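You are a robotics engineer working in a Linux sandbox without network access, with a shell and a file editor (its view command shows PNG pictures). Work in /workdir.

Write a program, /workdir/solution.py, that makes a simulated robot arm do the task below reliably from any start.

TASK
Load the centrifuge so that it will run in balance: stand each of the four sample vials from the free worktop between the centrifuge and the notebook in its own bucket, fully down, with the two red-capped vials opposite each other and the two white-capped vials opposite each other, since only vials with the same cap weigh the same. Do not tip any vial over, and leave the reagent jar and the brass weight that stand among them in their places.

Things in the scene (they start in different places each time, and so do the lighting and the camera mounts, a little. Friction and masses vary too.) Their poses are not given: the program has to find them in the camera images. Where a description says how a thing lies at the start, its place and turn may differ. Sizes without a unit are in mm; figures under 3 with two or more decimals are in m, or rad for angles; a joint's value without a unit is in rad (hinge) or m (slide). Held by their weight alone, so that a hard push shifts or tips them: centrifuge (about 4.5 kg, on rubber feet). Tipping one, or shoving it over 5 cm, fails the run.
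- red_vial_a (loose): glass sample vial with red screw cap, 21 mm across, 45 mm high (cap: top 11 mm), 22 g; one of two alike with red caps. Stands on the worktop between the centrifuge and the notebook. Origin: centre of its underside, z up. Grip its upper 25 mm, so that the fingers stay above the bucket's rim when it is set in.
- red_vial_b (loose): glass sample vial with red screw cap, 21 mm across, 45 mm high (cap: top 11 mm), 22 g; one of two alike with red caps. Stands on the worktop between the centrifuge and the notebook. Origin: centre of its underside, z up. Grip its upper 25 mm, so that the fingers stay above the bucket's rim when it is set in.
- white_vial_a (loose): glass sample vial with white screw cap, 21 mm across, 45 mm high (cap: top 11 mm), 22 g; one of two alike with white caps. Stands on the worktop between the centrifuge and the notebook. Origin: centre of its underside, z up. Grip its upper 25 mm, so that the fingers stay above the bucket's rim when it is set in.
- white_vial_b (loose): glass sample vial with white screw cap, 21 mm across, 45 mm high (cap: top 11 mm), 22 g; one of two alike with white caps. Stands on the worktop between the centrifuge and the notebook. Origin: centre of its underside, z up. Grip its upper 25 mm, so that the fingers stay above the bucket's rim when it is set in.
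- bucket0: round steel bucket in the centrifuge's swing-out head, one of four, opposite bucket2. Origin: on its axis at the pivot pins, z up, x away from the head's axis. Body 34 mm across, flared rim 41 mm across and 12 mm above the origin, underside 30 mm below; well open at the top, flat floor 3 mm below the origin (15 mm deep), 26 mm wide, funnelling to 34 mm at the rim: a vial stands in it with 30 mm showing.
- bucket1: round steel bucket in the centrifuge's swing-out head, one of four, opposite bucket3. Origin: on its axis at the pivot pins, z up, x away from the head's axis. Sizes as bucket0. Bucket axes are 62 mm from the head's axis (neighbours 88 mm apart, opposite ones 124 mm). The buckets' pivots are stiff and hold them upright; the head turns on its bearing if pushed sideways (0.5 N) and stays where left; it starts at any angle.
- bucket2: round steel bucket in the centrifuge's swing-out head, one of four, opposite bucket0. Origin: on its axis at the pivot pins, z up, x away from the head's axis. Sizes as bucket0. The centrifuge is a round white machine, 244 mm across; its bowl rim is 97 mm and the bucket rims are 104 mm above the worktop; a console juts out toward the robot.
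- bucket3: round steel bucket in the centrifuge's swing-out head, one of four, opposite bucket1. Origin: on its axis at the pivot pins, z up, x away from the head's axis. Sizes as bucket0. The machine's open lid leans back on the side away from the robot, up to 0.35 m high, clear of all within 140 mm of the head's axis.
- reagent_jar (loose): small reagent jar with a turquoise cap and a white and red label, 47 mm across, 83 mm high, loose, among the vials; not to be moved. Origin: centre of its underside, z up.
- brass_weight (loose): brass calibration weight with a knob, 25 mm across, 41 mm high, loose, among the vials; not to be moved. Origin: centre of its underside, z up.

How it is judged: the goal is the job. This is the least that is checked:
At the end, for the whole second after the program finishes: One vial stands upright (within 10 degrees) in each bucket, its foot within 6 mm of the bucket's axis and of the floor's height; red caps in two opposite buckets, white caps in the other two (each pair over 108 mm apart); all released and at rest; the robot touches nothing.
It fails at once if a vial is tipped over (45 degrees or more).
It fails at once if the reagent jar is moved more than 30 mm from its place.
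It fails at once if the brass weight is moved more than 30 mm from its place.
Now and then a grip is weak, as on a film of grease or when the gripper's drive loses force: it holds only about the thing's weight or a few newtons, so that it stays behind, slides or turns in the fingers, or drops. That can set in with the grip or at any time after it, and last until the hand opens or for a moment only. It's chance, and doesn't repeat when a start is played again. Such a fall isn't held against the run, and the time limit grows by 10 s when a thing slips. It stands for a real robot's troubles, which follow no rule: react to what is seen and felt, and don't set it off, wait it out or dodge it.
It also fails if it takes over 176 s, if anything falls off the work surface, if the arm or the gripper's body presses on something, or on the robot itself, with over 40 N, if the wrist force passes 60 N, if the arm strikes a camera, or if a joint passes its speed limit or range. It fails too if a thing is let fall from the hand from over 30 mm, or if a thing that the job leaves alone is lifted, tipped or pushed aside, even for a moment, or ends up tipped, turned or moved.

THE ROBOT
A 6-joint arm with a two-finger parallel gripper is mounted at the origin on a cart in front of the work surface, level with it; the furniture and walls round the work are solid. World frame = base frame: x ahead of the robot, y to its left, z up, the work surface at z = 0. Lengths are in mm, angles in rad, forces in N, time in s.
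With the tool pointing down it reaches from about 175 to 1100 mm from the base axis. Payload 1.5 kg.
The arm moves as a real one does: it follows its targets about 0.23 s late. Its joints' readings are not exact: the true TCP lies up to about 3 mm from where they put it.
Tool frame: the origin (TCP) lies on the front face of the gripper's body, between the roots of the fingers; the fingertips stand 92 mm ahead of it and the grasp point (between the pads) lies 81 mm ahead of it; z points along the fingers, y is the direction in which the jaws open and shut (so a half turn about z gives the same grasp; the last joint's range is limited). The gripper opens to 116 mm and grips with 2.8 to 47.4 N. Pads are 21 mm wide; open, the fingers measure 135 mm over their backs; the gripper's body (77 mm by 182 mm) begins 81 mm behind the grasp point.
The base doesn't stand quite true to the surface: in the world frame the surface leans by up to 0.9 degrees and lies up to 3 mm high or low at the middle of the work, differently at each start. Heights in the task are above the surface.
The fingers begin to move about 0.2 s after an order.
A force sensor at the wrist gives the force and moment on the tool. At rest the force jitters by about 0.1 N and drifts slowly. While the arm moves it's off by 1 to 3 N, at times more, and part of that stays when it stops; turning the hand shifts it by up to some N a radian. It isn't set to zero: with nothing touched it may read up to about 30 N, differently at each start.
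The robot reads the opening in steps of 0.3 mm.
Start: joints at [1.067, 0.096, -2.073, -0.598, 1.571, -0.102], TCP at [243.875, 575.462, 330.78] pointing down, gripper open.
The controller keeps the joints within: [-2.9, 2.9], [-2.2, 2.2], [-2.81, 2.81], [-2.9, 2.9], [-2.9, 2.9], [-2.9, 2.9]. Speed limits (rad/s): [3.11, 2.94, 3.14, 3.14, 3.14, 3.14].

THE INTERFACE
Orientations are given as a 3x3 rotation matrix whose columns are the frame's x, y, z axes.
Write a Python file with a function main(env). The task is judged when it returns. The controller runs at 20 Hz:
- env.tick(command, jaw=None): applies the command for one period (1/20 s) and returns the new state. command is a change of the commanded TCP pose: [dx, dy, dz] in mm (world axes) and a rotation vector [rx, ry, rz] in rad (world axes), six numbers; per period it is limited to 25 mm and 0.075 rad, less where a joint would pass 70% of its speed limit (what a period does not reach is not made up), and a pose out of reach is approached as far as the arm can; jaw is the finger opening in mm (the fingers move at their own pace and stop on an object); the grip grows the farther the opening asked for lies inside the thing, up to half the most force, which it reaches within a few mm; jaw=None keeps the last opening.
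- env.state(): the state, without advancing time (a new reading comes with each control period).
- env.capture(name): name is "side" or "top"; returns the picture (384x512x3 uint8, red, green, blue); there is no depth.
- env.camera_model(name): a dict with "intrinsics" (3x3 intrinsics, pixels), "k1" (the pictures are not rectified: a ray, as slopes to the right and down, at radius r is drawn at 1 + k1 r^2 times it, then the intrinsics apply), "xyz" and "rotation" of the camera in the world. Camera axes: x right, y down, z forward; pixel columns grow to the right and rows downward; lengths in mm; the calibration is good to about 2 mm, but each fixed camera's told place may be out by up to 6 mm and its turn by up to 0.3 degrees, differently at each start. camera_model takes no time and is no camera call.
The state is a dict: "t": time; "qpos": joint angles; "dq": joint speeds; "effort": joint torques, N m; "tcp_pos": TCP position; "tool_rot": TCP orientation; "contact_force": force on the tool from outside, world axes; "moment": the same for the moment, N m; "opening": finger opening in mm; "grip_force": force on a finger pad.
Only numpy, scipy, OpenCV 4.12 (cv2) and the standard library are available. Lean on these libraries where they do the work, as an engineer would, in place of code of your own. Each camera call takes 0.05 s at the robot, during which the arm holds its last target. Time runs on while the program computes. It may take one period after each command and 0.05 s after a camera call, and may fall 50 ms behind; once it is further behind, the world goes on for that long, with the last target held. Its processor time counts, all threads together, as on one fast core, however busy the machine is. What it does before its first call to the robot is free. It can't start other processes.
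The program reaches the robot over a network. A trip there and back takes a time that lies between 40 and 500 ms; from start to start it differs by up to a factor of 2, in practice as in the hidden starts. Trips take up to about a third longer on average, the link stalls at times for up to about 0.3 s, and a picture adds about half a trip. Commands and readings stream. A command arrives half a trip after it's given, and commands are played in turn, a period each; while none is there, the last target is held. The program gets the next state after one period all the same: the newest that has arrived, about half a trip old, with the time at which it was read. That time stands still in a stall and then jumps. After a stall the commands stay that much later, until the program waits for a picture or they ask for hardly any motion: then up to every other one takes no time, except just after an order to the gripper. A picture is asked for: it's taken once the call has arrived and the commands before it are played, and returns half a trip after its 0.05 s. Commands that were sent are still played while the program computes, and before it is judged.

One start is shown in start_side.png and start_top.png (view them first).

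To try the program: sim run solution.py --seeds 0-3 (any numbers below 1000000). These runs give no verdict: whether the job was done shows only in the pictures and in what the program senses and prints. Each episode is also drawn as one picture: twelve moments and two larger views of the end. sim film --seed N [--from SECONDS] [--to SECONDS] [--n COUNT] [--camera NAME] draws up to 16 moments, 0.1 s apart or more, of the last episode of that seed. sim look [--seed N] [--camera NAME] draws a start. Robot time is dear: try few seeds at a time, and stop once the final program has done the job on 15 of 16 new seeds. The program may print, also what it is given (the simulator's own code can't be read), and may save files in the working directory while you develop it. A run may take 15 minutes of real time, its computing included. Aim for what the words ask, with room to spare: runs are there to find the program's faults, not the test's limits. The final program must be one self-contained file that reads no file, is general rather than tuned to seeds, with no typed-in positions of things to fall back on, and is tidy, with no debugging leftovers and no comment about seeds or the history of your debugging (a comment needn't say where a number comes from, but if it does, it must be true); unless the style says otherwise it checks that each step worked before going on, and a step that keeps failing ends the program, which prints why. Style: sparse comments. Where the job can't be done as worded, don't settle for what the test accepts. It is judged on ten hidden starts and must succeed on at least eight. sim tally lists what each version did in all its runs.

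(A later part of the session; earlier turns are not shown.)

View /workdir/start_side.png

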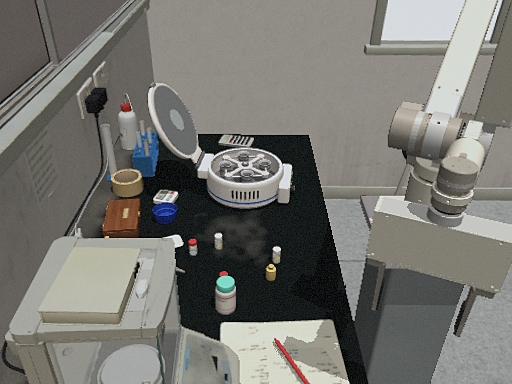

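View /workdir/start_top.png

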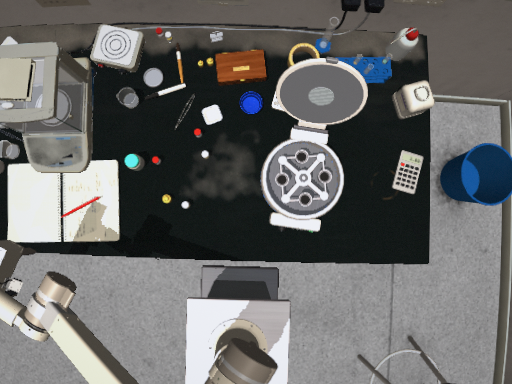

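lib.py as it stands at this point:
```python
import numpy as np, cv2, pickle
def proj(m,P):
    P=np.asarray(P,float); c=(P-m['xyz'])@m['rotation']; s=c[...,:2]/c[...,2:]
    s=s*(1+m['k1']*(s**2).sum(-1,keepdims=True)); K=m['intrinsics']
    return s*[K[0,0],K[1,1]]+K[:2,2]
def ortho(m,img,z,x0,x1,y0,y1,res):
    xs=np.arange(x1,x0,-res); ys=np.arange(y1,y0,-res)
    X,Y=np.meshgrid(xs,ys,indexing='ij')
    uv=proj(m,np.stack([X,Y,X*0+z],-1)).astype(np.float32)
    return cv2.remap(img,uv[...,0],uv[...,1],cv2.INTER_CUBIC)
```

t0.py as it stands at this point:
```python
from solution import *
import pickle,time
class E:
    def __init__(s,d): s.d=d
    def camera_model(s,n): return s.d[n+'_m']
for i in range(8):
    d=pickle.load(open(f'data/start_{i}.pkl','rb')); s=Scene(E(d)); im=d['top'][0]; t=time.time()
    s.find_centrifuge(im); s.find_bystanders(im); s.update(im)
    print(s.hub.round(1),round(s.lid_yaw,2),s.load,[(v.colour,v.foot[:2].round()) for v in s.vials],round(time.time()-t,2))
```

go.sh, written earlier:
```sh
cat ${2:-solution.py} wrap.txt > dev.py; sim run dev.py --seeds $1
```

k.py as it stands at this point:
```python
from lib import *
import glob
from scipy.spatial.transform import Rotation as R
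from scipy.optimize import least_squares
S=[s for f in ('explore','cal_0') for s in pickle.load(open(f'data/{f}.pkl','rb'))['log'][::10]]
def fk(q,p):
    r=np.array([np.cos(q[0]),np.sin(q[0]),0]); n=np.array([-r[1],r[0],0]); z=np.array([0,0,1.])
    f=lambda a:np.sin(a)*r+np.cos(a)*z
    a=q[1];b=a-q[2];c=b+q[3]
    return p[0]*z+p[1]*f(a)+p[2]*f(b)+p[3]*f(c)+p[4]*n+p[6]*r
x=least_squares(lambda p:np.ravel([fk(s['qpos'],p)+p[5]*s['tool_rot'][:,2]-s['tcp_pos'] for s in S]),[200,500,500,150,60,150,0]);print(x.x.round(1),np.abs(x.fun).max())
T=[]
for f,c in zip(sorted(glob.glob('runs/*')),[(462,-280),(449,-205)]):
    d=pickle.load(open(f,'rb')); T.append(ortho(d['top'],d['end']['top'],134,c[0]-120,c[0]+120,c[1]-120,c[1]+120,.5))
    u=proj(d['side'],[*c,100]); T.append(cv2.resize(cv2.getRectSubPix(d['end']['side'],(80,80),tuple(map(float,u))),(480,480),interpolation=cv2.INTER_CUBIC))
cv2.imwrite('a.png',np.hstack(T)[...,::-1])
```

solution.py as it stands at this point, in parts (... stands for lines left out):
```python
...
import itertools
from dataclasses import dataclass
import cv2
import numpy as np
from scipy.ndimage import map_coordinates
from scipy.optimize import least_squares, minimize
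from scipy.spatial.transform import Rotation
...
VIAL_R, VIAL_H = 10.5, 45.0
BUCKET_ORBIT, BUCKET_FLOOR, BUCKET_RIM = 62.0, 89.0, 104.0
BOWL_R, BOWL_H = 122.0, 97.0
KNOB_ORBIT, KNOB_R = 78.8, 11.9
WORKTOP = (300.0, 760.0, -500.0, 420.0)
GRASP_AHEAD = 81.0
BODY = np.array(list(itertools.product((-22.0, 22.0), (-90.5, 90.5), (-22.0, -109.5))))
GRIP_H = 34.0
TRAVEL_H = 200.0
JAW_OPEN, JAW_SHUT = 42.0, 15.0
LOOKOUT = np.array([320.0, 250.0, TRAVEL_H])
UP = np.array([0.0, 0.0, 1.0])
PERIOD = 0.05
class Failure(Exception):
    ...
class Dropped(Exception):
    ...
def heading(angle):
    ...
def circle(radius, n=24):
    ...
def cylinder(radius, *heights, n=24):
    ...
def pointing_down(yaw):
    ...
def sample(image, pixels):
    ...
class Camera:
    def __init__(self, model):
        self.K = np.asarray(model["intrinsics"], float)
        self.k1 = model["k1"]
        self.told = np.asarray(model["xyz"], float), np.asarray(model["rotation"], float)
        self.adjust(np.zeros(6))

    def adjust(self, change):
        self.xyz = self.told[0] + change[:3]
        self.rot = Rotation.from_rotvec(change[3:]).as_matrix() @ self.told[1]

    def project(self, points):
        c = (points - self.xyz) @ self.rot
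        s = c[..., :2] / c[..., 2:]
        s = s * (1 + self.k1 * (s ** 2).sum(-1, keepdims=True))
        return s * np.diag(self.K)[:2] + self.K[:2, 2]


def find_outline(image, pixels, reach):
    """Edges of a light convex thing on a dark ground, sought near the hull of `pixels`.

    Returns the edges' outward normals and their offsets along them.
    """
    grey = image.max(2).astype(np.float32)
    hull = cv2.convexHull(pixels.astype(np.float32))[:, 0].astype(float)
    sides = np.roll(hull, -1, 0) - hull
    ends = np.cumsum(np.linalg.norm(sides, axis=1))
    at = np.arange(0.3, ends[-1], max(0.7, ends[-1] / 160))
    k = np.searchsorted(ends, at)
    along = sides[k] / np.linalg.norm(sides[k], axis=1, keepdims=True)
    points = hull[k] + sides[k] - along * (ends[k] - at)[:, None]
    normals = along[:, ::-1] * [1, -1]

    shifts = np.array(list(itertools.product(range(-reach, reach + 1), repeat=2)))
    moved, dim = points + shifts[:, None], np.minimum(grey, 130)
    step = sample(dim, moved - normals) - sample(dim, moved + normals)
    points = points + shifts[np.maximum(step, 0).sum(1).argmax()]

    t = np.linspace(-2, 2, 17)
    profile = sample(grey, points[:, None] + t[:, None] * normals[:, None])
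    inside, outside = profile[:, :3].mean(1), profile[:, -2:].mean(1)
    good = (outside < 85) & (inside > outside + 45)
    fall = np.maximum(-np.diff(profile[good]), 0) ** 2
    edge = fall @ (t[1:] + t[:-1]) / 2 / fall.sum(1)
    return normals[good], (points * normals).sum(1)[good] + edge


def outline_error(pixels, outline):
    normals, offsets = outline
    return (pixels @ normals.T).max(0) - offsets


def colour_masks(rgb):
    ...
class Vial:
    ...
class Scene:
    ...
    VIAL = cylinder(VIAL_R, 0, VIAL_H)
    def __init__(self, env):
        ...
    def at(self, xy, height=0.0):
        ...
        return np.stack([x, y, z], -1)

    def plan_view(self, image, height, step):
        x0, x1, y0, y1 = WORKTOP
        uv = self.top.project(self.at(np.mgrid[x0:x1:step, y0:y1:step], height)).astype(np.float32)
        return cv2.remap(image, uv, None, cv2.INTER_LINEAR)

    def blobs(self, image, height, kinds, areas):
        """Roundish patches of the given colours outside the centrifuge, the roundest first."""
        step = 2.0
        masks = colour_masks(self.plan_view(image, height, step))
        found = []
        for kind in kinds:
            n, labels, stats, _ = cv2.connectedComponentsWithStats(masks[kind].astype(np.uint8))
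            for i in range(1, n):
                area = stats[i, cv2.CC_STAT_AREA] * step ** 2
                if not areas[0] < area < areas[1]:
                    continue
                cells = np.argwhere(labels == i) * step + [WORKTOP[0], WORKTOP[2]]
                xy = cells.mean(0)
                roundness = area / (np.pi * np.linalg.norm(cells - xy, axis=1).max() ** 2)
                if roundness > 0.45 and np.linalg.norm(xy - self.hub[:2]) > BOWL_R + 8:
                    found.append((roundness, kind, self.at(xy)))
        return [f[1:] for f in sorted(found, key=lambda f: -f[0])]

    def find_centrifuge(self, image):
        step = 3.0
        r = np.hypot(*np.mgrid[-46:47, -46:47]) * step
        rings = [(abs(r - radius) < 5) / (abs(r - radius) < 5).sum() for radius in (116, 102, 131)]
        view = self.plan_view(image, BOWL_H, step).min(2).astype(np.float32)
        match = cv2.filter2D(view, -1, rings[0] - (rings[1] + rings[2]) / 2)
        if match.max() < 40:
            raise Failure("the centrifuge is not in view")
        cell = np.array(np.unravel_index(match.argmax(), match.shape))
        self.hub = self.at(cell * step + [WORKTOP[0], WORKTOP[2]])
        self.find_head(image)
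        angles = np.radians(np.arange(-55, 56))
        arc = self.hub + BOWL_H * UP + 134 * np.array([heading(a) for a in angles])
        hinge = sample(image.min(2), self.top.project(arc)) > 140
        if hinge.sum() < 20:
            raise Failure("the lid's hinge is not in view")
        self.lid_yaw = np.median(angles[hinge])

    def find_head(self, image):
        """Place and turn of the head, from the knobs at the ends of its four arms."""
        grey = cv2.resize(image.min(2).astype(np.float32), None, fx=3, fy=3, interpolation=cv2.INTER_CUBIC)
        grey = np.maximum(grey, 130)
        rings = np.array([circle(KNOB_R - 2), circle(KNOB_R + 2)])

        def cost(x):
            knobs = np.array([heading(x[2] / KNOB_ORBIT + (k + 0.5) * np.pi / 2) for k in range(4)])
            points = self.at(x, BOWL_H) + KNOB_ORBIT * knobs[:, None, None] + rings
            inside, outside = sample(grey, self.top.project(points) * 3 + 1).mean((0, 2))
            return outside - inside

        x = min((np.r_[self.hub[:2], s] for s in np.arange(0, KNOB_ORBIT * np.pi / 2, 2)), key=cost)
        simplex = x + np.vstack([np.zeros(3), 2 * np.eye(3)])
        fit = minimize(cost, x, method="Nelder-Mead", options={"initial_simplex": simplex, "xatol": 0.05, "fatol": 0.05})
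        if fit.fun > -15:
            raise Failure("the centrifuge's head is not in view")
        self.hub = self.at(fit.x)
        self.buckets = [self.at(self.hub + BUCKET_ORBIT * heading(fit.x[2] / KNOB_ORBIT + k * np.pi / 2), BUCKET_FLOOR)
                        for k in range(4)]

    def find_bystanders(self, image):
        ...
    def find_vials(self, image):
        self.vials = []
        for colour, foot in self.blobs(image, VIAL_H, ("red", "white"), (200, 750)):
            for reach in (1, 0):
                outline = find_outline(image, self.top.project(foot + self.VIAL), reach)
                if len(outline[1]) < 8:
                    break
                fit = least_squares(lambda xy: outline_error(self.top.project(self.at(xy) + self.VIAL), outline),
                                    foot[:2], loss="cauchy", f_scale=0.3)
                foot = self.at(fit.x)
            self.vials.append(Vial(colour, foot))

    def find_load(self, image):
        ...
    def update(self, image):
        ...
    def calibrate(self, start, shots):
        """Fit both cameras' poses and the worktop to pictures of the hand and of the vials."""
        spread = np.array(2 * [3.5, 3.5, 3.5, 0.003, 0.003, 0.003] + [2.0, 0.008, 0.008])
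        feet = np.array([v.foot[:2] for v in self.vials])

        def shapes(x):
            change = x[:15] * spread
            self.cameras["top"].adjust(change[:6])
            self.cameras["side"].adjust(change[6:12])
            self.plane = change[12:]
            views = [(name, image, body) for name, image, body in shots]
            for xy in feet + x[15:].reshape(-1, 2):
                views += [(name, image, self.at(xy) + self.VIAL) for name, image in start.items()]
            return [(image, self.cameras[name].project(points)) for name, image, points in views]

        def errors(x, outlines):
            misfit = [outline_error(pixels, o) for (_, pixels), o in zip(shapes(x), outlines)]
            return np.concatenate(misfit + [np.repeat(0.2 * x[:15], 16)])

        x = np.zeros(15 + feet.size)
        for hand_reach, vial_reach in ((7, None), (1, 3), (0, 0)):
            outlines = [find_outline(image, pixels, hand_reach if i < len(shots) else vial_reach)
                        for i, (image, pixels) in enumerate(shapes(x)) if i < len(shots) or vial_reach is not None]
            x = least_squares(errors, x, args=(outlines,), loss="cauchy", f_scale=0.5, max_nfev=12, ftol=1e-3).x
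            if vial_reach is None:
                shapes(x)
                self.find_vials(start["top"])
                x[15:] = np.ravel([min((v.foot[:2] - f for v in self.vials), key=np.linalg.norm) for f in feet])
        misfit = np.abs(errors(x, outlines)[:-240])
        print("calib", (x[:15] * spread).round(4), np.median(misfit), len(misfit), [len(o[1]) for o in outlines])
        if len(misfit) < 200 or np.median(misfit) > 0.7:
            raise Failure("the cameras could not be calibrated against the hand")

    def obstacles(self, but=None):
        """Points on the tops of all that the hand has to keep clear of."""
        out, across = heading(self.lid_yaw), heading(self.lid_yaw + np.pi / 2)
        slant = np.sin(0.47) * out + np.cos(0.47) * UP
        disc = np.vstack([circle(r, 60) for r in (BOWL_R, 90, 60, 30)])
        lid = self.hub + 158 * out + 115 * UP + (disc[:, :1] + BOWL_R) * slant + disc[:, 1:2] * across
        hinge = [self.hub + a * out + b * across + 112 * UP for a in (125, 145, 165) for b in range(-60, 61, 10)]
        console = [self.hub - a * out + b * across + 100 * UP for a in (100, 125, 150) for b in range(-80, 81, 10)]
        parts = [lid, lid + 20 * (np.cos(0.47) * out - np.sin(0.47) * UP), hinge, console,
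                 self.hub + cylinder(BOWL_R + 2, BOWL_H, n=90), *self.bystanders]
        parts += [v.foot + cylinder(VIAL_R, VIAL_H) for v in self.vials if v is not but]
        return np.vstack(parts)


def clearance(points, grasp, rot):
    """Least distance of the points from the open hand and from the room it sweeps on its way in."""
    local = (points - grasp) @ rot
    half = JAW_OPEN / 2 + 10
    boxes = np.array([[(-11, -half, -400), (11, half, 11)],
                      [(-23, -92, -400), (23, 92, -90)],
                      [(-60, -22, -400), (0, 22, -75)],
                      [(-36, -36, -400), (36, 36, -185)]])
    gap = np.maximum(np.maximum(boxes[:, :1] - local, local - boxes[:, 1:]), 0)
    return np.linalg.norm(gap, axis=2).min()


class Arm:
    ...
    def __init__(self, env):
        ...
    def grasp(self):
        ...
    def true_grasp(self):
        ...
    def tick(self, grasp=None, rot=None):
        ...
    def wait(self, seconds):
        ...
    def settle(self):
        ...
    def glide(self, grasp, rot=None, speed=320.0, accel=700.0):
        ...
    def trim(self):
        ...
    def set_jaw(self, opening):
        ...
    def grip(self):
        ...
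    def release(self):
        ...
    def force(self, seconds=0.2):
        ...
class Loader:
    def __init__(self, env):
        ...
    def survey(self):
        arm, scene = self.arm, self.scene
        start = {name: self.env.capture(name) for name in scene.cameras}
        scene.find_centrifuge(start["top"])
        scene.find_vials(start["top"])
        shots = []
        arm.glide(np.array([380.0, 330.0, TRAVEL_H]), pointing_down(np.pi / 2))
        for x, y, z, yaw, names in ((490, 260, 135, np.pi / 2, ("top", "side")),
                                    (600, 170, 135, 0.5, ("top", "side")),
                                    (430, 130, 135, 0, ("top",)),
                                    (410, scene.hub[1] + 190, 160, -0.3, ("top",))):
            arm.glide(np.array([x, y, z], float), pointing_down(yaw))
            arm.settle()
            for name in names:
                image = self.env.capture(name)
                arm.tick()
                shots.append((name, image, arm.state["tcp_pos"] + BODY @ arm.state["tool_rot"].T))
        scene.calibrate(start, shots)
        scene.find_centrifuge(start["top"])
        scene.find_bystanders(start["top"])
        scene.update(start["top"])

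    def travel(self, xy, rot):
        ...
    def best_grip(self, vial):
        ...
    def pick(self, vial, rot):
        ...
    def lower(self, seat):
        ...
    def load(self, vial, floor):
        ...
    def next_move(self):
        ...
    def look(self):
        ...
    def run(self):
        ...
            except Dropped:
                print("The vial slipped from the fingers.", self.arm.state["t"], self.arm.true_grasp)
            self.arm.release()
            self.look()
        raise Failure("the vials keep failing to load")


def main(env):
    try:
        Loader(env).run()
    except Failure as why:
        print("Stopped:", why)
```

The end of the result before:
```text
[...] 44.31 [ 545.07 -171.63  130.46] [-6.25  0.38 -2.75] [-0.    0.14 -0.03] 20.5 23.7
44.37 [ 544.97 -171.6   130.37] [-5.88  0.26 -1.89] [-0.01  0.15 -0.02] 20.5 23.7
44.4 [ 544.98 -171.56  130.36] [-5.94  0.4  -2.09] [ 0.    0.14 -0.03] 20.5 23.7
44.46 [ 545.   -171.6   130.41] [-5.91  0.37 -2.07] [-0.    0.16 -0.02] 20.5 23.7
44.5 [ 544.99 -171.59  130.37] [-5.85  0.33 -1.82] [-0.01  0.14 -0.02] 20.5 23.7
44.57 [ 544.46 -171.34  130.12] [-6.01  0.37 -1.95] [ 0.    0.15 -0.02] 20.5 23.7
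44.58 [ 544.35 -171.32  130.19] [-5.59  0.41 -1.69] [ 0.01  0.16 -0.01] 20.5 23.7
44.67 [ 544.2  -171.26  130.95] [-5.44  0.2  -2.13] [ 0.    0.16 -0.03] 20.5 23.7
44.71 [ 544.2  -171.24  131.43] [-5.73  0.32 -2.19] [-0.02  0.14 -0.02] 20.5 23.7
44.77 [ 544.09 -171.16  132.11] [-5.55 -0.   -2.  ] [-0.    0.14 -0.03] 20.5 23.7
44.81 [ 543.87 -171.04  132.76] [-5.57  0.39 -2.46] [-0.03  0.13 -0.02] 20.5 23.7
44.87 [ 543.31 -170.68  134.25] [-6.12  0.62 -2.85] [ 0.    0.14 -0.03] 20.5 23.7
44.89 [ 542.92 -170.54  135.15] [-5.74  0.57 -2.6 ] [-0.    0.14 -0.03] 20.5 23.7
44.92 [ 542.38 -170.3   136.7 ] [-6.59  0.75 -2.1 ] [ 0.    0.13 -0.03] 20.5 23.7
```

```bash
cd /workdir; python3 -c "
from lib import *
d=pickle.load(open('runs/215946_424.71.pkl','rb'))
p=d['log'][0][2]['tcp_pos'].copy()
np.set_printoptions(precision=2,suppress=True)
for i,(c,j,s) in enumerate(d['log']):
  p+=c[:3]
  if 33.3<s['t']<37 and i%2: print(round(s['t'],2),c[:3].round(2),p,s['tcp_pos'],(s['tcp_pos']+81*s['tool_rot'][:,2]),s['qpos']*1000,round(s['opening'],1))
"
cat > fit2.py <<'E'
from solution import *
import solution, pickle
np.set_printoptions(precision=2,suppress=True,linewidth=150)
src=open('solution.py').read(); i=src.index('def find_outline'); j=src.index('def outline_error')
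exec(src[i:j].replace('find_outline','fo2').replace('(outside < 85) & (inside > outside + 45)','(inside>190)&(inside > outside + 60)').replace('np.minimum(grey, 130)','grey').replace('image.max(2)','image.min(2)'))
for f in ('explore','cal_0','cal_1'):
    d=pickle.load(open(f'data/{f}.pkl','rb')); cam=Camera(d['top'])
    for j,l in enumerate(d['L']):
        s=l['s']
        if j<2 or s['tool_rot'][2,2]>-.9: continue
        out=[]
        for fn,B in ((find_outline,BODY),(fo2,BODY[1::2])):
            P=s['tcp_pos']+B@s['tool_rot'].T; x=np.zeros(2)
            for r in (7,1,0):
                o=fn(l['top'],cam.project(P+np.r_[x,0]),r)
                if len(o[1])<4: break
                F=least_squares(lambda x:outline_error(cam.project(P+np.r_[x,0]),o),x,loss='cauchy',f_scale=.4); x=F.x
            out+=[x,(o[0]**2).sum(0).round(),np.median(abs(F.fun)).round(2)]
        print(f,s['tcp_pos'].round(),*out)
E
python3 fit2.py
```

```text
33.32 [ 0.    0.   -3.97] [462.89 216.62 150.22] [467.61 218.82 213.8 ] [468.26 219.09 132.8 ] [  313.38   101.04 -2400.79  -939.79  1571.43   574.48] 42.1
33.41 [ 0.    0.   -0.81] [462.89 216.62 146.98] [467.5  218.74 195.88] [468.04 218.97 114.89] [  313.29   146.64 -2407.95  -991.01  1571.42   574.48] 42.1
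33.51 [0. 0. 0.] [462.89 216.62 146.98] [467.23 218.63 178.36] [467.63 218.82  97.36] [  313.25   192.78 -2413.31 -1040.7   1571.43   574.53] 42.1
33.61 [0. 0. 0.] [462.89 216.62 146.98] [466.83 218.48 164.63] [467.1  218.62  83.63] [  313.2    229.76 -2416.54 -1079.22  1571.43   574.47] 42.1
33.71 [0. 0. 0.] [462.89 216.62 146.98] [466.19 218.22 155.83] [466.34 218.32  74.83] [  313.12   253.2  -2418.75 -1103.29  1571.38   574.54] 42.1
33.78 [0. 0. 0.] [462.89 216.62 146.98] [465.3  217.92 152.32] [465.39 218.03  71.32] [  313.02   261.68 -2420.95 -1113.23  1571.68   574.52] 42.1
33.84 [0. 0. 0.] [462.89 216.62 146.98] [464.72 217.72 150.95] [464.8  217.83  69.95] [  312.97   264.77 -2422.44 -1117.82  1571.77   574.54] 42.1
33.84 [0. 0. 0.] [462.89 216.62 146.98] [464.72 217.72 150.95] [464.8  217.83  69.95] [  312.97   264.77 -2422.44 -1117.82  1571.77   574.54] 42.1
34.11 [0. 0. 0.] [462.89 216.62 146.98] [463.68 217.22 149.05] [463.77 217.33  68.05] [  312.65   268.68 -2425.22 -1124.65  1571.79   574.5 ] 42.1
34.19 [-0.23 -0.17 -0.2 ] [462.43 216.28 146.59] [463.47 217.11 148.66] [463.52 217.22  67.66] [  312.58   269.3  -2425.57 -1125.06  1571.79   574.48] 42.1
34.31 [0. 0. 0.] [462.43 216.28 146.59] [463.27 217.04 148.24] [463.26 217.12  67.24] [  312.58   270.02 -2425.82 -1125.28  1571.75   574.55] 42.1
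34.42 [0. 0. 0.] [462.43 216.28 146.59] [463.13 216.97 147.99] [463.08 217.04  66.99] [  312.54   270.4  -2426.01 -1125.33  1571.75   574.51] 42.1
34.5 [0. 0. 0.] [462.43 216.28 146.59] [462.99 216.91 147.84] [462.92 216.96  66.84] [  312.51   270.51 -2426.24 -1125.31  1571.72   574.56] 42.1
34.62 [ 0.    0.   -0.85] [462.43 216.28 145.45] [462.79 216.82 147.65] [462.68 216.87  66.65] [  312.45   270.61 -2426.58 -1125.28  1571.78   574.49] 42.1
34.72 [ 0.    0.   -1.87] [462.43 216.28 142.2 ] [462.7  216.81 147.6 ] [462.58 216.85  66.6 ] [  312.47   270.62 -2426.74 -1125.34  1571.79   574.44] 42.1
34.77 [ 0.    0.   -2.59] [462.43 216.28 137.33] [462.68 216.78 147.55] [462.55 216.82  66.55] [  312.45   270.68 -2426.76 -1125.27  1571.77   574.49] 42.1
34.9 [ 0.    0.   -2.93] [462.43 216.28 131.59] [462.55 216.67 146.96] [462.35 216.64  65.96] [  312.47   271.88 -2426.76 -1125.38  1571.25   574.49] 42.1
35.02 [ 0.    0.   -2.81] [462.43 216.28 125.85] [462.77 216.69 145.14] [462.65 216.67  64.14] [  312.46   277.79 -2426.75 -1132.35  1570.97   574.52] 42.1
35.12 [ 0.    0.   -2.27] [462.43 216.28 120.98] [462.86 216.69 141.71] [462.77 216.65  60.71] [  312.44   288.   -2426.73 -1142.7   1570.77   574.56] 42.1
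35.19 [ 0.    0.   -1.39] [462.43 216.28 117.73] [462.81 216.68 138.11] [462.68 216.64  57.11] [  312.48   298.4  -2426.77 -1152.72  1570.76   574.51] 42.1
35.3 [ 0.    0.   -0.29] [462.43 216.28 116.59] [462.65 216.6  132.17] [462.46 216.53  51.17] [  312.44   315.51 -2426.77 -1168.96  1570.67   574.49] 42.1
35.41 [0. 0. 0.] [462.43 216.28 116.59] [462.43 216.52 126.29] [462.17 216.42  45.29] [  312.46   332.48 -2426.7  -1185.03  1570.59   574.42] 42.1
35.51 [0. 0. 0.] [462.43 216.28 116.59] [462.12 216.44 121.77] [461.8  216.32  40.77] [  312.48   345.41 -2426.77 -1197.24  1570.6    574.5 ] 42.1
35.62 [0. 0. 0.] [462.43 216.28 116.59] [461.98 216.37 118.81] [461.65 216.24  37.81] [  312.45   354.09 -2426.71 -1205.63  1570.57   574.5 ] 42.1
35.7 [0. 0. 0.] [462.43 216.28 116.59] [462.   216.37 117.88] [461.7  216.25  36.88] [  312.46   357.06 -2426.69 -1209.    1570.51   574.49] 42.1
35.81 [0. 0. 0.] [462.43 216.28 116.59] [462.12 216.42 117.61] [461.89 216.33  36.61] [  312.48   358.35 -2426.63 -1211.14  1570.53   574.52] 42.1
35.91 [0.55 0.22 0.52] [463.26 216.61 117.38] [462.16 216.42 117.54] [461.97 216.33  36.55] [  312.45   358.73 -2426.69 -1212.06  1570.5    574.51] 42.1
36.02 [0. 0. 0.] [463.53 216.72 117.64] [462.11 216.46 117.41] [461.91 216.37  36.41] [  312.54   359.09 -2426.72 -1212.37  1570.53   574.54] 42.1
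36.11 [0. 0. 0.] [463.53 216.72 117.64] [462.12 216.42 117.32] [461.92 216.34  36.32] [  312.46   359.35 -2426.7  -1212.55  1570.57   574.51] 42.1
36.21 [0. 0. 0.] [463.53 216.72 117.64] [462.18 216.44 117.37] [462.01 216.37  36.37] [  312.47   359.36 -2426.66 -1212.85  1570.54   574.54] 42.1
36.31 [0. 0. 0.] [463.53 216.72 117.64] [462.2  216.48 117.39] [462.04 216.4   36.39] [  312.53   359.42 -2426.67 -1213.12  1570.52   574.54] 42.1
36.42 [0. 0. 0.] [463.53 216.72 117.64] [462.21 216.43 117.39] [462.05 216.36  36.39] [  312.44   359.42 -2426.69 -1213.19  1570.53   574.46] 42.1
36.52 [0. 0. 0.] [463.53 216.72 117.64] [462.19 216.47 117.39] [462.04 216.4   36.39] [  312.5    359.41 -2426.73 -1213.27  1570.61   574.47] 42.1
36.58 [0. 0. 0.] [463.53 216.72 117.64] [462.21 216.41 117.39] [462.05 216.34  36.39] [  312.41   359.43 -2426.75 -1213.32  1570.51   574.52] 42.1
36.72 [0. 0. 0.] [463.53 216.72 117.64] [462.21 216.43 117.39] [462.06 216.36  36.39] [  312.43   359.45 -2426.72 -1213.33  1570.52   574.5 ] 35.9
36.79 [0. 0. 0.] [463.53 216.72 117.64] [462.22 216.44 117.41] [462.08 216.38  36.41] [  312.45   359.4  -2426.7  -1213.3   1570.54   574.49] 26.7
36.89 [0. 0. 0.] [463.53 216.72 117.64] [462.62 216.58 117.66] [462.53 216.53  36.66] [  312.47   359.38 -2426.03 -1213.36  1570.54   574.45] 20.5
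explore [480. 201. 212.] [ 5.3  -0.46] [92. 21.] 0.4 [ 5.31 -1.08] [69. 18.] 0.28
explore [480. 200. 212.] [ 5.11 -0.03] [91. 21.] 0.42 [ 5.07 -0.84] [68. 18.] 0.26
explore [480. 200. 212.] [5.12 0.65] [29. 96.] 0.41 [4.08 0.11] [29. 85.] 0.33
explore [480.   0. 252.] [ 4.25 -0.3 ] [85. 18.] 0.32 [ 4.18 -0.67] [48. 15.] 0.14
explore [ 480. -199.  272.] [ 3.14 -0.94] [23. 18.] 0.18 [ 3.01 -0.46] [59. 26.] 0.11
explore [ 480. -200.  272.] [5.5 1.5] [16. 37.] 0.2 [3.89 1.15] [25. 79.] 0.33
explore [ 301. -299.  332.] [-0.09  0.93] [ 6. 58.] 0.21 [4.14 1.17] [29. 70.] 0.24
cal_0 [498. 300. 212.] [ 0.76 -2.56] [47. 20.] 0.17 [ 1.01 -3.32] [47. 14.] 0.17
cal_0 [501. 271. 212.] [-0.98 -2.67] [13. 50.] 0.46 [-1.78 -2.64] [15. 50.] 0.18
cal_0 [619. 181. 212.] [-1.71 -2.54] [31. 80.] 0.32 [-1.45 -2.69] [25. 89.] 0.35
cal_0 [421. 102. 210.] [0.87 0.63] [30. 94.] 0.46 [ 0.86 -1.56] [ 29. 100.] 0.31
cal_0 [601.  21. 252.] [-1.23 -0.67] [36. 68.] 0.27 [-1.54 -0.61] [28. 77.] 0.23
cal_0 [403. -29. 252.] [0.26 0.18] [17. 58.] 0.23 [0.44 0.51] [25. 61.] 0.36
cal_0 [ 402. -198.  251.] [-1.34  1.18] [15. 69.] 0.22 [-1.17  1.15] [29. 73.] 0.23
cal_0 [ 403. -448.  252.] [-0.49  2.58] [13. 55.] 0.17 [-1.2   3.71] [29. 43.] 0.36
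cal_0 [ 480. -480.  252.] [20.26 -6.12] [18. 34.] 0.34 [-0.93  4.73] [40. 61.] 0.45
cal_1 [499. 300. 212.] [-3.74 -1.41] [53. 20.] 0.16 [-3.48 -1.66] [43. 14.] 0.13
cal_1 [501. 271. 212.] [-3.66  0.1 ] [14. 59.] 0.35 [-5.3  -1.34] [15. 46.] 0.21
cal_1 [619. 181. 212.] [-5.48 -1.19] [30. 84.] 0.48 [-5.45 -1.05] [26. 86.] 0.41
cal_1 [421. 102. 210.] [-3.41  1.21] [ 31. 103.] 0.46 [-3.26  0.53] [28. 99.] 0.49
cal_1 [602.  21. 252.] [-6.12  0.83] [37. 70.] 0.31 [-5.89  0.82] [28. 84.] 0.32
cal_1 [403. -29. 252.] [-3.98  2.87] [ 7. 71.] 0.32 [-4.22  2.74] [22. 95.] 0.39
cal_1 [ 402. -198.  251.] [-6.08  3.85] [15. 47.] 0.1 [-5.72  3.52] [28. 63.] 0.2
cal_1 [ 403. -448.  252.] [-5.38  4.55] [14. 55.] 0.19 [-5.83  6.45] [30. 60.] 0.28
cal_1 [ 481. -480.  252.] [-2.84 11.67] [12. 23.] 0.23 [-5.58  6.96] [40. 65.] 0.33
```

```bash
cd /workdir; python3 - <<'E'
s=open('solution.py').read()
def rep(a,b):
    global s
    assert s.count(a)==1,a
    s=s.replace(a,b)
def between(a,b,new):
    global s
    i=s.index(a); j=s.index(b,i); s=s[:i]+new+s[j:]
rep('''def find_outline(image, pixels, reach):
    """Edges of a light convex thing on a dark ground, sought near the hull of `pixels`.

    Returns the edges' outward normals and their offsets along them.
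    """
    grey = image.max(2).astype(np.float32)
''','''def find_outline(image, pixels, reach, bright=False):
    """Edges of a convex thing near the hull of `pixels`, as outward normals and offsets along them.

    The thing is sought against a dark ground or, if it is `bright`, against any ground.
    """
    grey = (image.min(2) if bright else np.minimum(image.max(2), 255)).astype(np.float32)
'''.replace('np.minimum(image.max(2), 255)','image.max(2)'))
rep('np.minimum(grey, 130)\n','grey if bright else np.minimum(grey, 130)\n')
rep('good = (outside < 85) & (inside > outside + 45)','good = (inside > 180 if bright else outside < 85) & (inside > outside + 50)')
rep('''        self.adjust(np.zeros(6))''','''        self.adjust(np.zeros(7))''')
rep('''from_rotvec(change[3:]).as_matrix() @ self.told[1]
''','''from_rotvec(change[3:6]).as_matrix() @ self.told[1]
        self.focal = np.diag(self.K)[:2] * (1 + change[6])
''')
rep('return s * np.diag(self.K)[:2] + ','return s * self.focal + ')
between('        spread = np.array(','    def obstacles(','''        spread = np.array(2 * [3.5, 3.5, 3.5, 0.003, 0.003, 0.003, 0.008] + [3.0, 0.008, 0.008])
        n = len(spread)

        def views(x):
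            change = x[:n] * spread
            self.cameras["top"].adjust(change[:7])
            self.cameras["side"].adjust(change[7:14])
            self.plane = change[14:]
            vials = [(name, image, self.at(xy) + self.VIAL) for xy in x[n:].reshape(-1, 2) for name, image in start.items()]
            return [(name, image, self.cameras[name].project(points)) for name, image, points in shots + vials]

        def errors(x, outlines):
            misfit = [outline_error(pixels, outline) for (_, _, pixels), outline in zip(views(x), outlines)]
            return np.concatenate(misfit + [np.repeat(0.2 * x[:n], 16)])

        x = np.zeros(n)
        for hand_reach, vial_reach in ((7, 0), (1, 3), (0, 0)):
            outlines = [find_outline(image, pixels, hand_reach, name == "top") if i < len(shots)
                        else find_outline(image, pixels, vial_reach) for i, (name, image, pixels) in enumerate(views(x))]
            x = least_squares(errors, x, args=(outlines,), loss="cauchy", f_scale=0.5, max_nfev=12, ftol=1e-3).x
            misfit = np.abs(errors(x, outlines)[:-16 * n])
            if len(x) == n:
                self.find_vials(start["top"])
                x = np.r_[x, np.ravel([v.foot[:2] for v in self.vials])]
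        print("calib", (x[:n] * spread * ([1,1,1,1e3,1e3,1e3,1e3]*2+[1,1e3,1e3])).round(1), np.median(misfit), len(misfit), [len(o[1]) for o in outlines])
        if len(misfit) < 200 or np.median(misfit) > 0.7:
            raise Failure("the cameras could not be calibrated against the hand")

''')
open('solution.py','w').write(s)
E
cat > fit3.py <<'E'
from solution import *
import solution,pickle,glob
np.set_printoptions(precision=2,suppress=True,linewidth=200)
class E:
    def __init__(s,d): s.d=d
    def camera_model(s,n): return s.d[n]
for f in sorted(glob.glob('runs/*')):
    d=pickle.load(open(f,'rb')); s=Scene(E(d)); P=d['pics']
    start={n:im for n,im,k in P[:2]}
    shots=[]
    for n,im,k in P[2:8]:
        st=d['log'][k][2]; shots.append((n,im,st['tcp_pos']+(BODY[1::2] if n=='top' else BODY)@st['tool_rot'].T))
    s.find_centrifuge(start['top']); s.calibrate(start,shots)
    for v in s.vials:
        c=s.cameras['side']; px=c.project(v.foot+s.VIAL); o=find_outline(start['side'],px,0); e=outline_error(px,o)
        print('    ',v.colour,v.foot,'top %.2f bottom %.2f'%(np.median(e[o[0][:,1]<-.7]),np.median(e[o[0][:,1]>.7])),(o[0][:,1]>.7).sum())
E
python3 fit3.py 2>/dev/null
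```

```text
calib [-0.4  1.   0.6 -1.8  3.5  1.3 -2.6 -1.1 -3.   7.2 -2.4 -2.3  0.2 -9.5  6.  -2.3  5.3] 0.24995357937223162 1033 [91, 87, 102, 100, 124, 108, 41, 75, 38, 67, 34, 61, 37, 68]
     white [521.63 327.81   0.  ] top -1.07 bottom nan 0
     red [619.36 156.06   0.  ] top -1.20 bottom nan 0
     white [517.04 -15.91   0.  ] top -1.14 bottom nan 0
     red [398.65 171.32   0.  ] top -0.93 bottom nan 0
calib [ 3.5 -1.4  1.3 -4.6  0.2 -2.5 -5.  -2.4 -1.8  2.6  0.7 -1.3  2.7 -8.   2.4  0.2  1.5] 0.2960139730171818 1040 [90, 93, 110, 71, 125, 121, 41, 74, 39, 67, 40, 71, 35, 63]
     white [525.77 346.2    0.  ] top -0.96 bottom 1.35 3
     white [629.08 167.49   0.  ] top -0.40 bottom 1.36 11
     red [589.78 284.38   0.  ] top -0.22 bottom 1.25 10
     red [544.18  82.82   0.  ] top -0.71 bottom 1.42 5
calib [-1.7  1.3  0.4 -2.   3.3 -3.9 -0.9 -4.9 -3.6  7.1 -3.1  1.7 -1.1 -7.5  3.5  0.2  6.8] 0.31049047490721193 990 [94, 91, 92, 96, 103, 102, 40, 64, 39, 59, 36, 64, 39, 71, 0, 0]
     white [580.67 296.74   0.  ] top -1.06 bottom nan 0
     red [591.18 239.58   0.  ] top -1.38 bottom 0.03 2
     white [558.44 100.89   0.  ] top -0.85 bottom 1.36 2
     red [483.95 276.75   0.  ] top -1.41 bottom nan 0
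     white [ 682.79 -309.45    0.  ] top nan bottom nan 0
calib [ 0.   1.3  1.1 -1.4 -0.3 -1.2 -6.2  0.6 -1.8  2.7  0.1 -1.  -0.8 -8.4  3.1  0.3  8.8] 0.339069854693804 997 [90, 81, 108, 39, 132, 132, 36, 64, 36, 59, 40, 73, 38, 69]
     white [556.19  91.51   0.  ] top -0.76 bottom 1.35 3
     red [600.31   9.31   0.  ] top -0.22 bottom 1.05 10
     white [573.32 303.16   0.  ] top -1.46 bottom nan 0
     red [543.05 222.62   0.  ] top -1.11 bottom nan 0
calib [-1.4  3.8  0.2  0.1 -1.  -1.7 -2.4 -0.6 -1.7  1.3  1.   1.4  2.4 -4.3  2.9  4.4  4.7] 0.35061617290576663 1034 [93, 87, 108, 65, 126, 139, 34, 62, 38, 69, 38, 69, 40, 66]
     red [505.68  11.59   0.  ] top -0.57 bottom 1.49 8
     white [518.6 212.1   0. ] top -0.61 bottom 1.35 2
     white [468.05 214.14   0.  ] top -1.00 bottom nan 0
     red [605.5  280.23   0.  ] top -0.60 bottom nan 0
calib [-0.4  2.1  0.3 -0.2  0.2 -5.8 -2.9  1.3 -3.3  4.1 -0.4  0.8  0.  -4.5  6.  -4.7  0.2] 0.31915126394576987 1031 [94, 88, 108, 51, 134, 137, 33, 62, 40, 72, 38, 60, 41, 73]
     white [448.42  26.68   0.  ] top -1.18 bottom nan 0
     white [436.7  301.98   0.  ] top -1.21 bottom nan 0
     red [669.15 -36.11   0.  ] top -0.92 bottom 1.47 2
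     red [584.03 316.75   0.  ] top -1.41 bottom nan 0
calib [  4.2   0.1   1.7  -2.5  -0.4   1.2  -8.7  -1.9  -1.8   4.   -1.6  -1.4  -0.4 -11.4   3.5  -2.7   3.1] 0.2837399459629353 1053 [94, 90, 113, 69, 129, 131, 38, 67, 39, 70, 38, 68, 40, 67]
     white [599.1  193.48   0.  ] top -0.98 bottom nan 0
     red [541.63 253.79   0.  ] top -1.24 bottom nan 0
     red [463.9  219.05   0.  ] top -1.31 bottom nan 0
     white [653.5  248.59   0.  ] top -0.66 bottom nan 0
calib [ 2.4  1.6  0.8 -1.2  2.9 -3.8 -2.6 -1.8 -2.9  2.5 -0.8 -0.7  0.6 -3.5  6.6 -1.7  7.6] 0.29283404689284254 1038 [92, 95, 109, 85, 134, 130, 35, 56, 41, 75, 41, 47, 36, 62]
     red [504.32  23.72   0.  ] top -1.09 bottom nan 0
     red [424.99 307.32   0.  ] top -0.48 bottom nan 0
     white [588.27 270.68   0.  ] top -1.18 bottom 0.78 1
     white [495.18 102.16   0.  ] top -0.81 bottom nan 0
calib [ 2.5  2.4  0.3 -0.4  1.8 -0.9 -1.9 -1.   0.3 -0.5  3.4 -0.8  2.9 -9.6  2.2 -3.2  0.3] 0.32931515362359676 1032 [93, 95, 105, 73, 123, 127, 35, 61, 39, 71, 39, 69, 37, 65]
     red [530.44  25.84   0.  ] top -0.59 bottom 1.50 4
     white [398.07 267.39   0.  ] top -0.97 bottom nan 0
     white [609.78 223.22   0.  ] top -0.41 bottom 1.43 12
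     red [563.8  136.69   0.  ] top -0.24 bottom 1.41 11
```

```bash
cd /workdir; python3 - <<'E'
s=open('solution.py').read()
def rep(a,b):
    global s
    assert s.count(a)==1,a
    s=s.replace(a,b)
def between(a,b,new):
    global s
    i=s.index(a); j=s.index(b,i); s=s[:i]+new+s[j:]
between('        scene.find_vials(start["top"])\n        shots','        scene.calibrate','''        hub_x, hub_y, _ = scene.hub
        shots = []
        arm.glide(np.array([380.0, 330.0, TRAVEL_H]), pointing_down(np.pi / 2))
        for x, y, z, yaw, names in ((490, 260, 135, np.pi / 2, ("top", "side")),
                                    (600, 170, 135, 0.5, ("top", "side")),
                                    (440, 90, 150, 0, ("top", "side")),
                                    (hub_x, hub_y + 80, 170, scene.lid_yaw, ("top",)),
                                    (hub_x - 20, hub_y - 70, 170, scene.lid_yaw, ("top",))):
            arm.glide(np.array([x, y, z], float), pointing_down(yaw))
            arm.settle()
            for name in names:
                image = self.env.capture(name)
                arm.tick()
                corners = BODY[1::2] if name == "top" else BODY
                shots.append((name, image, arm.state["tcp_pos"] + corners @ arm.state["tool_rot"].T))
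''')
rep('''                if roundness > 0.45 and np.linalg.norm(xy - self.hub[:2]) > BOWL_R + 8:
''','''                if roundness > 0.45 and not self.behind_centrifuge(self.at(xy, height)):
''')
rep('''    def blobs(''','''    def behind_centrifuge(self, point):
        pixel = self.top.project(point).tolist()
        return any(cv2.pointPolygonTest(cv2.convexHull(self.top.project(part).astype(np.float32)), pixel, False) >= 0
                   for part in self.centrifuge())

    def blobs(''')
between('    def obstacles(','def clearance(','''    def centrifuge(self):
        """Points on the bowl, the lid, its hinge and the console."""
        out, across = heading(self.lid_yaw), heading(self.lid_yaw + np.pi / 2)
        slant, back = np.sin(0.47) * out + np.cos(0.47) * UP, np.cos(0.47) * out - np.sin(0.47) * UP
        disc = np.vstack([circle(r, 60) for r in (BOWL_R, 90, 60, 30)])
        lid = 158 * out + 115 * UP + (disc[:, :1] + BOWL_R) * slant + disc[:, 1:2] * across
        hinge = [a * out + b * across + 112 * UP for a in (115, 140, 165) for b in range(-60, 61, 10)]
        console = [-a * out + b * across + 100 * UP for a in (100, 130, 160) for b in range(-80, 81, 10)]
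        parts = cylinder(BOWL_R + 2, 10, BOWL_H, n=90), np.vstack([lid, lid + 25 * back]), hinge, console
        return [self.hub + part for part in parts]

    def obstacles(self, but=None):
        vials = [v.foot + self.VIAL for v in self.vials if v is not but]
        return np.vstack(self.centrifuge() + self.bystanders + vials)


''')
open('solution.py','w').write(s)
E
python3 - <<'E'
s=open('/workdir/solution.py').read()
s+='''
def main(env):
    L=Loader(env); arm,sc=L.arm,L.scene
    L.survey(); print([ (v.colour,v.foot) for v in sc.vials], sc.buckets)
    ob=sc.obstacles()
    for c in ([560,hy] for hy in (20,300)):
        g=np.array([[c[0]+a,c[1]+b] for a in range(-120,81,20) for b in range(-40,41,20)],float)
        xy=min((p for p in g if clearance(ob,sc.at(p,11),pointing_down(0))>15),key=lambda p:np.linalg.norm(p-c))
        L.travel(xy,pointing_down(0)); arm.glide(sc.at(xy,25)); arm.trim(); rest=arm.force()
        while arm.state["contact_force"][2]-rest[2]<3: arm.tick(arm.grasp-.3*UP)
        print("table",xy,arm.true_grasp[2]-11,sc.at(xy)[2])
    vial=min(sc.vials,key=lambda v:np.linalg.norm(v.foot[:2]-[467,202]))
    room,rot=L.best_grip(vial); L.pick(vial,rot); print('grip off',arm.true_grasp-vial.foot-GRIP_H*UP); sc.vials.remove(vial)
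    floor=min(sc.buckets,key=lambda b:b[1]); L.travel(floor,pointing_down(sc.lid_yaw)); seat=floor+GRIP_H*UP
    rad=(floor-sc.hub)*[1,1,0]/62; print('radial',rad)
    for off in [np.zeros(3)]+[4*heading(a) for a in np.arange(8)*np.pi/4]:
        arm.glide(np.r_[arm.grasp[:2],seat[2]+22],speed=100); arm.glide(seat+off+22*UP); arm.trim()
        rest=arm.force(); m0=arm.state['moment']
        while arm.grasp[2]>seat[2]-6 and arm.state["contact_force"][2]-rest[2]<2: arm.tick(arm.grasp-.4*UP)
        t=arm.true_grasp-seat; f0=arm.state["contact_force"]-rest; mm=arm.state['moment']-m0
        arm.wait(.4); f=arm.force()-rest
        print(off[:2],'touch',t,f0,mm,'then',arm.true_grasp-seat,f,arm.state['moment']-m0)
    ob=sc.obstacles()
    for k in range(2):
        if k:
            vial=next(v for v in sc.vials if v.colour!=vial.colour); L.pick(vial,L.best_grip(vial)[1]); sc.vials.remove(vial); ob=np.vstack([sc.obstacles(),sc.at(xy)+cylinder(60,45)])
        rot=pointing_down(k*.9)@Rotation.from_rotvec([0,-.9,0]).as_matrix()
        g=[np.array([a,b],float) for a in range(420,600,20) for b in range(-20,300,20)]
        xy=max(g,key=lambda p:clearance(ob,sc.at(p,36),rot)); print('lay',xy,clearance(ob,sc.at(xy,36),rot))
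        L.travel(xy,rot); arm.glide(sc.at(xy,36)); arm.settle(); arm.release(); arm.glide(arm.grasp+100*UP)
    L.travel(LOOKOUT,pointing_down(0)); arm.settle(); env.capture('top'); env.capture('side')
'''
open('/workdir/x1.py','w').write(s)
E
python3 t0.py | cut -c1-250; sh go.sh 9 x1.py
```

```text
seed 9: stopped at 23.04 s: the force at the wrist passed 60 N (23.04 s, 0.52 s of it while the program computed)
  peaks (forces smoothed over 0.04 s; joint_speed as a share of its limit): {'wrist_N': 60.76, 'joint_speed': 0.29}
  printed:
    calib [-2.  -2.   0.5 -0.9  4.4  2.1 -3.9 -2.9 -3.5 11.3 -1.1 -1.2 -1.5 -9.   0.7 -1.5 -0.4] 0.327095073564152 1199 [93, 89, 108, 75, 130, 72, 112, 95, 40, 73, 38, 69, 34, 65, 37, 69]
    [('red', array([469.73,  88.73,   0.75])), ('white', array([592.98, 296.24,   0.49])), ('white', array([582.86, 190.36,   0.54])), ('red', array([466.77, 202.38,   0.71]))] [array([ 561.64, -205.46,   89.72]), array([ 495.85, -263.43,   89.84]), array([ 553.81, -329.21,   89.78]), array([ 619.6 , -271.25,   89.66])]
    table [560.  20.] 0.8983439768987012 0.6404164950749449
seed 9 drawn, picture: /workdir/pics/film_22_9.png
1 run
Traceback (most recent call last):
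  File "/workdir/t0.py", line 9, in <module>
    print(s.hub.round(1),round(s.lid_yaw,2),s.load,[(v.colour,v.foot[:2].round()) for v in s.vials],round(time.time()-t,2))
                                            ^^^^^^
AttributeError: 'Scene' object has no attribute 'load'
```

```bash
cd /workdir; sim film --seed 9 --from 19 --to 23.1 --n 12 --camera side
```

```text
picture: /workdir/pics/part_1_9.png
```

View /workdir/pics/part_1_9.png

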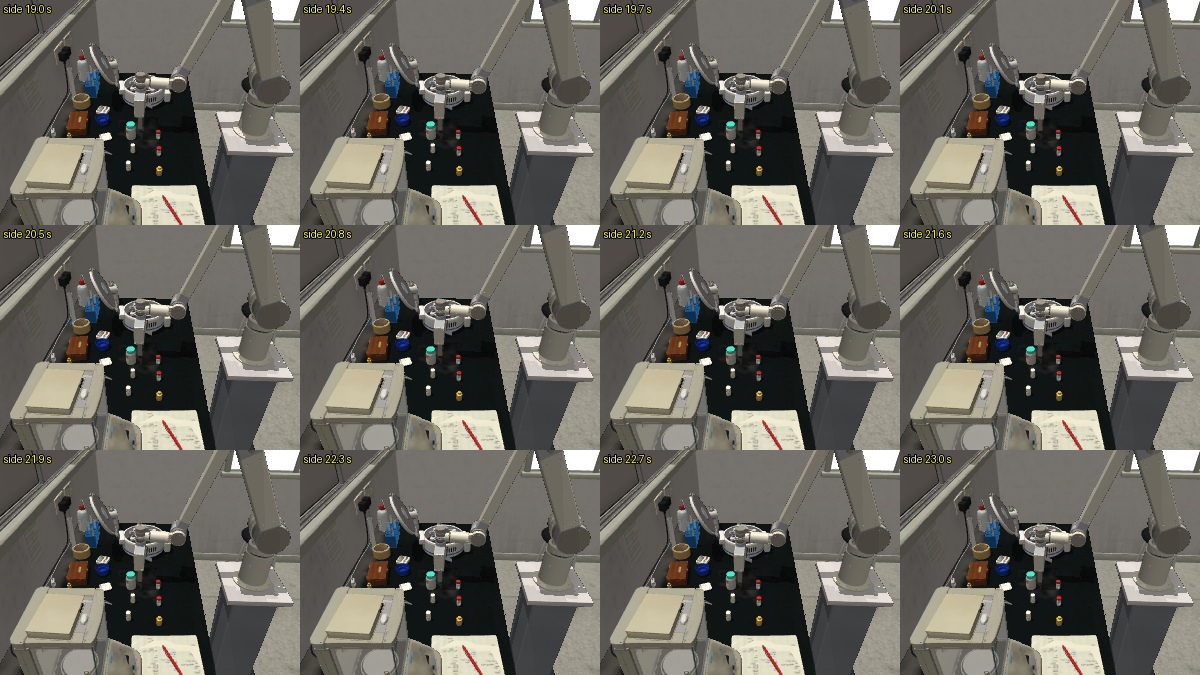

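```bash
cd /workdir; python3 - <<'E'
s=open('x1.py').read()
s=s.replace('''        while arm.state["contact_force"][2]-rest[2]<3: arm.tick(arm.grasp-.3*UP)
        print("table",xy,arm.true_grasp[2]-11,sc.at(xy)[2])
''','''        while arm.state["contact_force"][2]-rest[2]<2: arm.tick(np.r_[arm.grasp[:2],max(arm.grasp[2]-.3,arm.true_grasp[2]-1.5)])
        print("table",xy,arm.true_grasp[2]-11,sc.at(xy)[2],arm.state['t']); arm.tick(arm.grasp+4*UP)
''').replace('for hy in (20,300)','for hy in (300,)').replace('sc.at(xy,25)','sc.at(xy,19)')
s=s.replace('''sc.vials.remove(vial)
    floor=min''','''sc.vials.remove(vial)
    for j in (17,18,18.5,19,19.5,15): arm.jaw=j; arm.wait(.6); print(j,arm.state['opening'],arm.state['grip_force'])
    floor=min''')
s=s.replace('arm.tick(arm.grasp-.4*UP)','arm.tick(np.r_[arm.grasp[:2],max(arm.grasp[2]-.5,arm.true_grasp[2]-2.5)])')
s=s.replace('''arm.state['moment']-m0)
''','''arm.state['moment']-m0,arm.state['t'])
''')
open('x1.py','w').write(s)
E
sh go.sh 9 x1.py
```

```text
seed 9: ran (127.84 s, 0.51 s of it while the program computed)
  peaks (forces smoothed over 0.04 s; joint_speed as a share of its limit): {'wrist_N': 51.93, 'joint_speed': 0.34}
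  printed:
    calib [-2.  -2.   0.5 -0.9  4.4  2.1 -3.9 -2.9 -3.5 11.3 -1.1 -1.2 -1.5 -9.   0.7 -1.5 -0.4] 0.327095073564152 1199 [93, 89, 108, 75, 130, 72, 112, 95, 40, 73, 38, 69, 34, 65, 37, 69]
    [('red', array([469.73,  88.73,   0.75])), ('white', array([592.98, 296.24,   0.49])), ('white', array([582.86, 190.36,   0.54])), ('red', array([466.77, 202.38,   0.71]))] [array([ 561.64, -205.46,   89.72]), array([ 495.85, -263.43,   89.84]), array([ 553.81, -329.21,   89.78]), array([ 619.6 , -271.25,   89.66])]
    table [540. 300.] -0.30823733642006346 0.5622031653482608 23.875
     grip 20.52 23.698977710450322 31.0917
    grip off [ 1.    0.78 -0.11]
    17 20.52 23.698737756495802
    18 20.52 23.698700458575104
    18.5 20.52 23.69867049541142
    19 20.52 23.6987216743006
    19.5 20.52 23.69864150968283
    15 20.52 23.69875505792436
    radial [-0.06 -1.    0.  ]
    [0. 0.] touch [-0.07  0.01  2.52] [-0.23  0.08  3.76] [0.08 0.07 0.01] then [ 1.56 -1.12  2.31] [-0.29  2.06 13.82] [0.53 0.09 0.02] 44.6667
    [4. 0.] touch [ 4.73  0.28 11.35] [-0.4   0.67  2.18] [0.16 0.1  0.  ] then [ 5.5  -0.11 10.79] [-0.75  1.73  7.53] [0.41 0.07 0.02] 52.0417
    [2.83 2.83] touch [ 3.09  4.39 10.66] [ 0.14 -0.24  2.79] [-0.04 -0.05 -0.01] then [2.95 4.03 8.7 ] [-0.27 -5.26  0.65] [-1.23  0.09 -0.  ] 57.4917
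    [0. 4.] touch [-1.27  4.15 10.94] [ 0.54 -0.26  2.06] [ 0.07  0.01 -0.01] then [-1.41  3.97  8.46] [ 0.16 -3.28  0.81] [-0.74 -0.04 -0.01] 62.85
    [-2.83  2.83] touch [-2.04  2.58  2.5 ] [-0.57  0.32  2.02] [0.06 0.04 0.02] then [-0.96  1.86  2.44] [-0.76  1.68  9.82] [0.37 0.08 0.03] 72.15
    [-4.  0.] touch [-3.95 -1.09  2.61] [-0.29  2.26  2.46] [0.54 0.12 0.  ] then [-3.02 -1.52  2.46] [ 0.1   7.11 10.26] [ 1.66 -0.    0.01] 81.5417
    [-2.83 -2.83] touch [-1.95 -3.17 14.17] [-0.27  1.74  2.07] [ 0.38  0.05 -0.01] then [-2.78 -2.54 11.95] [0.31 1.37 0.3 ] [ 0.38 -0.04 -0.01] 88.25
    [-0. -4.] touch [ 1.03 -3.31 14.  ] [-0.42  1.39  2.  ] [0.35 0.05 0.01] then [ 0.5  -2.88 11.52] [-0.09  1.58  0.86] [ 0.4  -0.04  0.  ] 93.75
    [ 2.83 -2.83] touch [ 3.87 -2.5  11.35] [-0.55  1.61  2.39] [0.35 0.1  0.02] then [ 4.63 -2.9  10.99] [-0.65  3.86  8.5 ] [0.87 0.1  0.03] 100.6333
    lay [420. 220.] 43.142980483242454
     grip 20.178 23.69865028207297 115.3167
    lay [580. 280.] 49.50889078280535
    runs/216815_398.76.pkl
seed 9 drawn, picture: /workdir/pics/film_23_9.png
1 run
```

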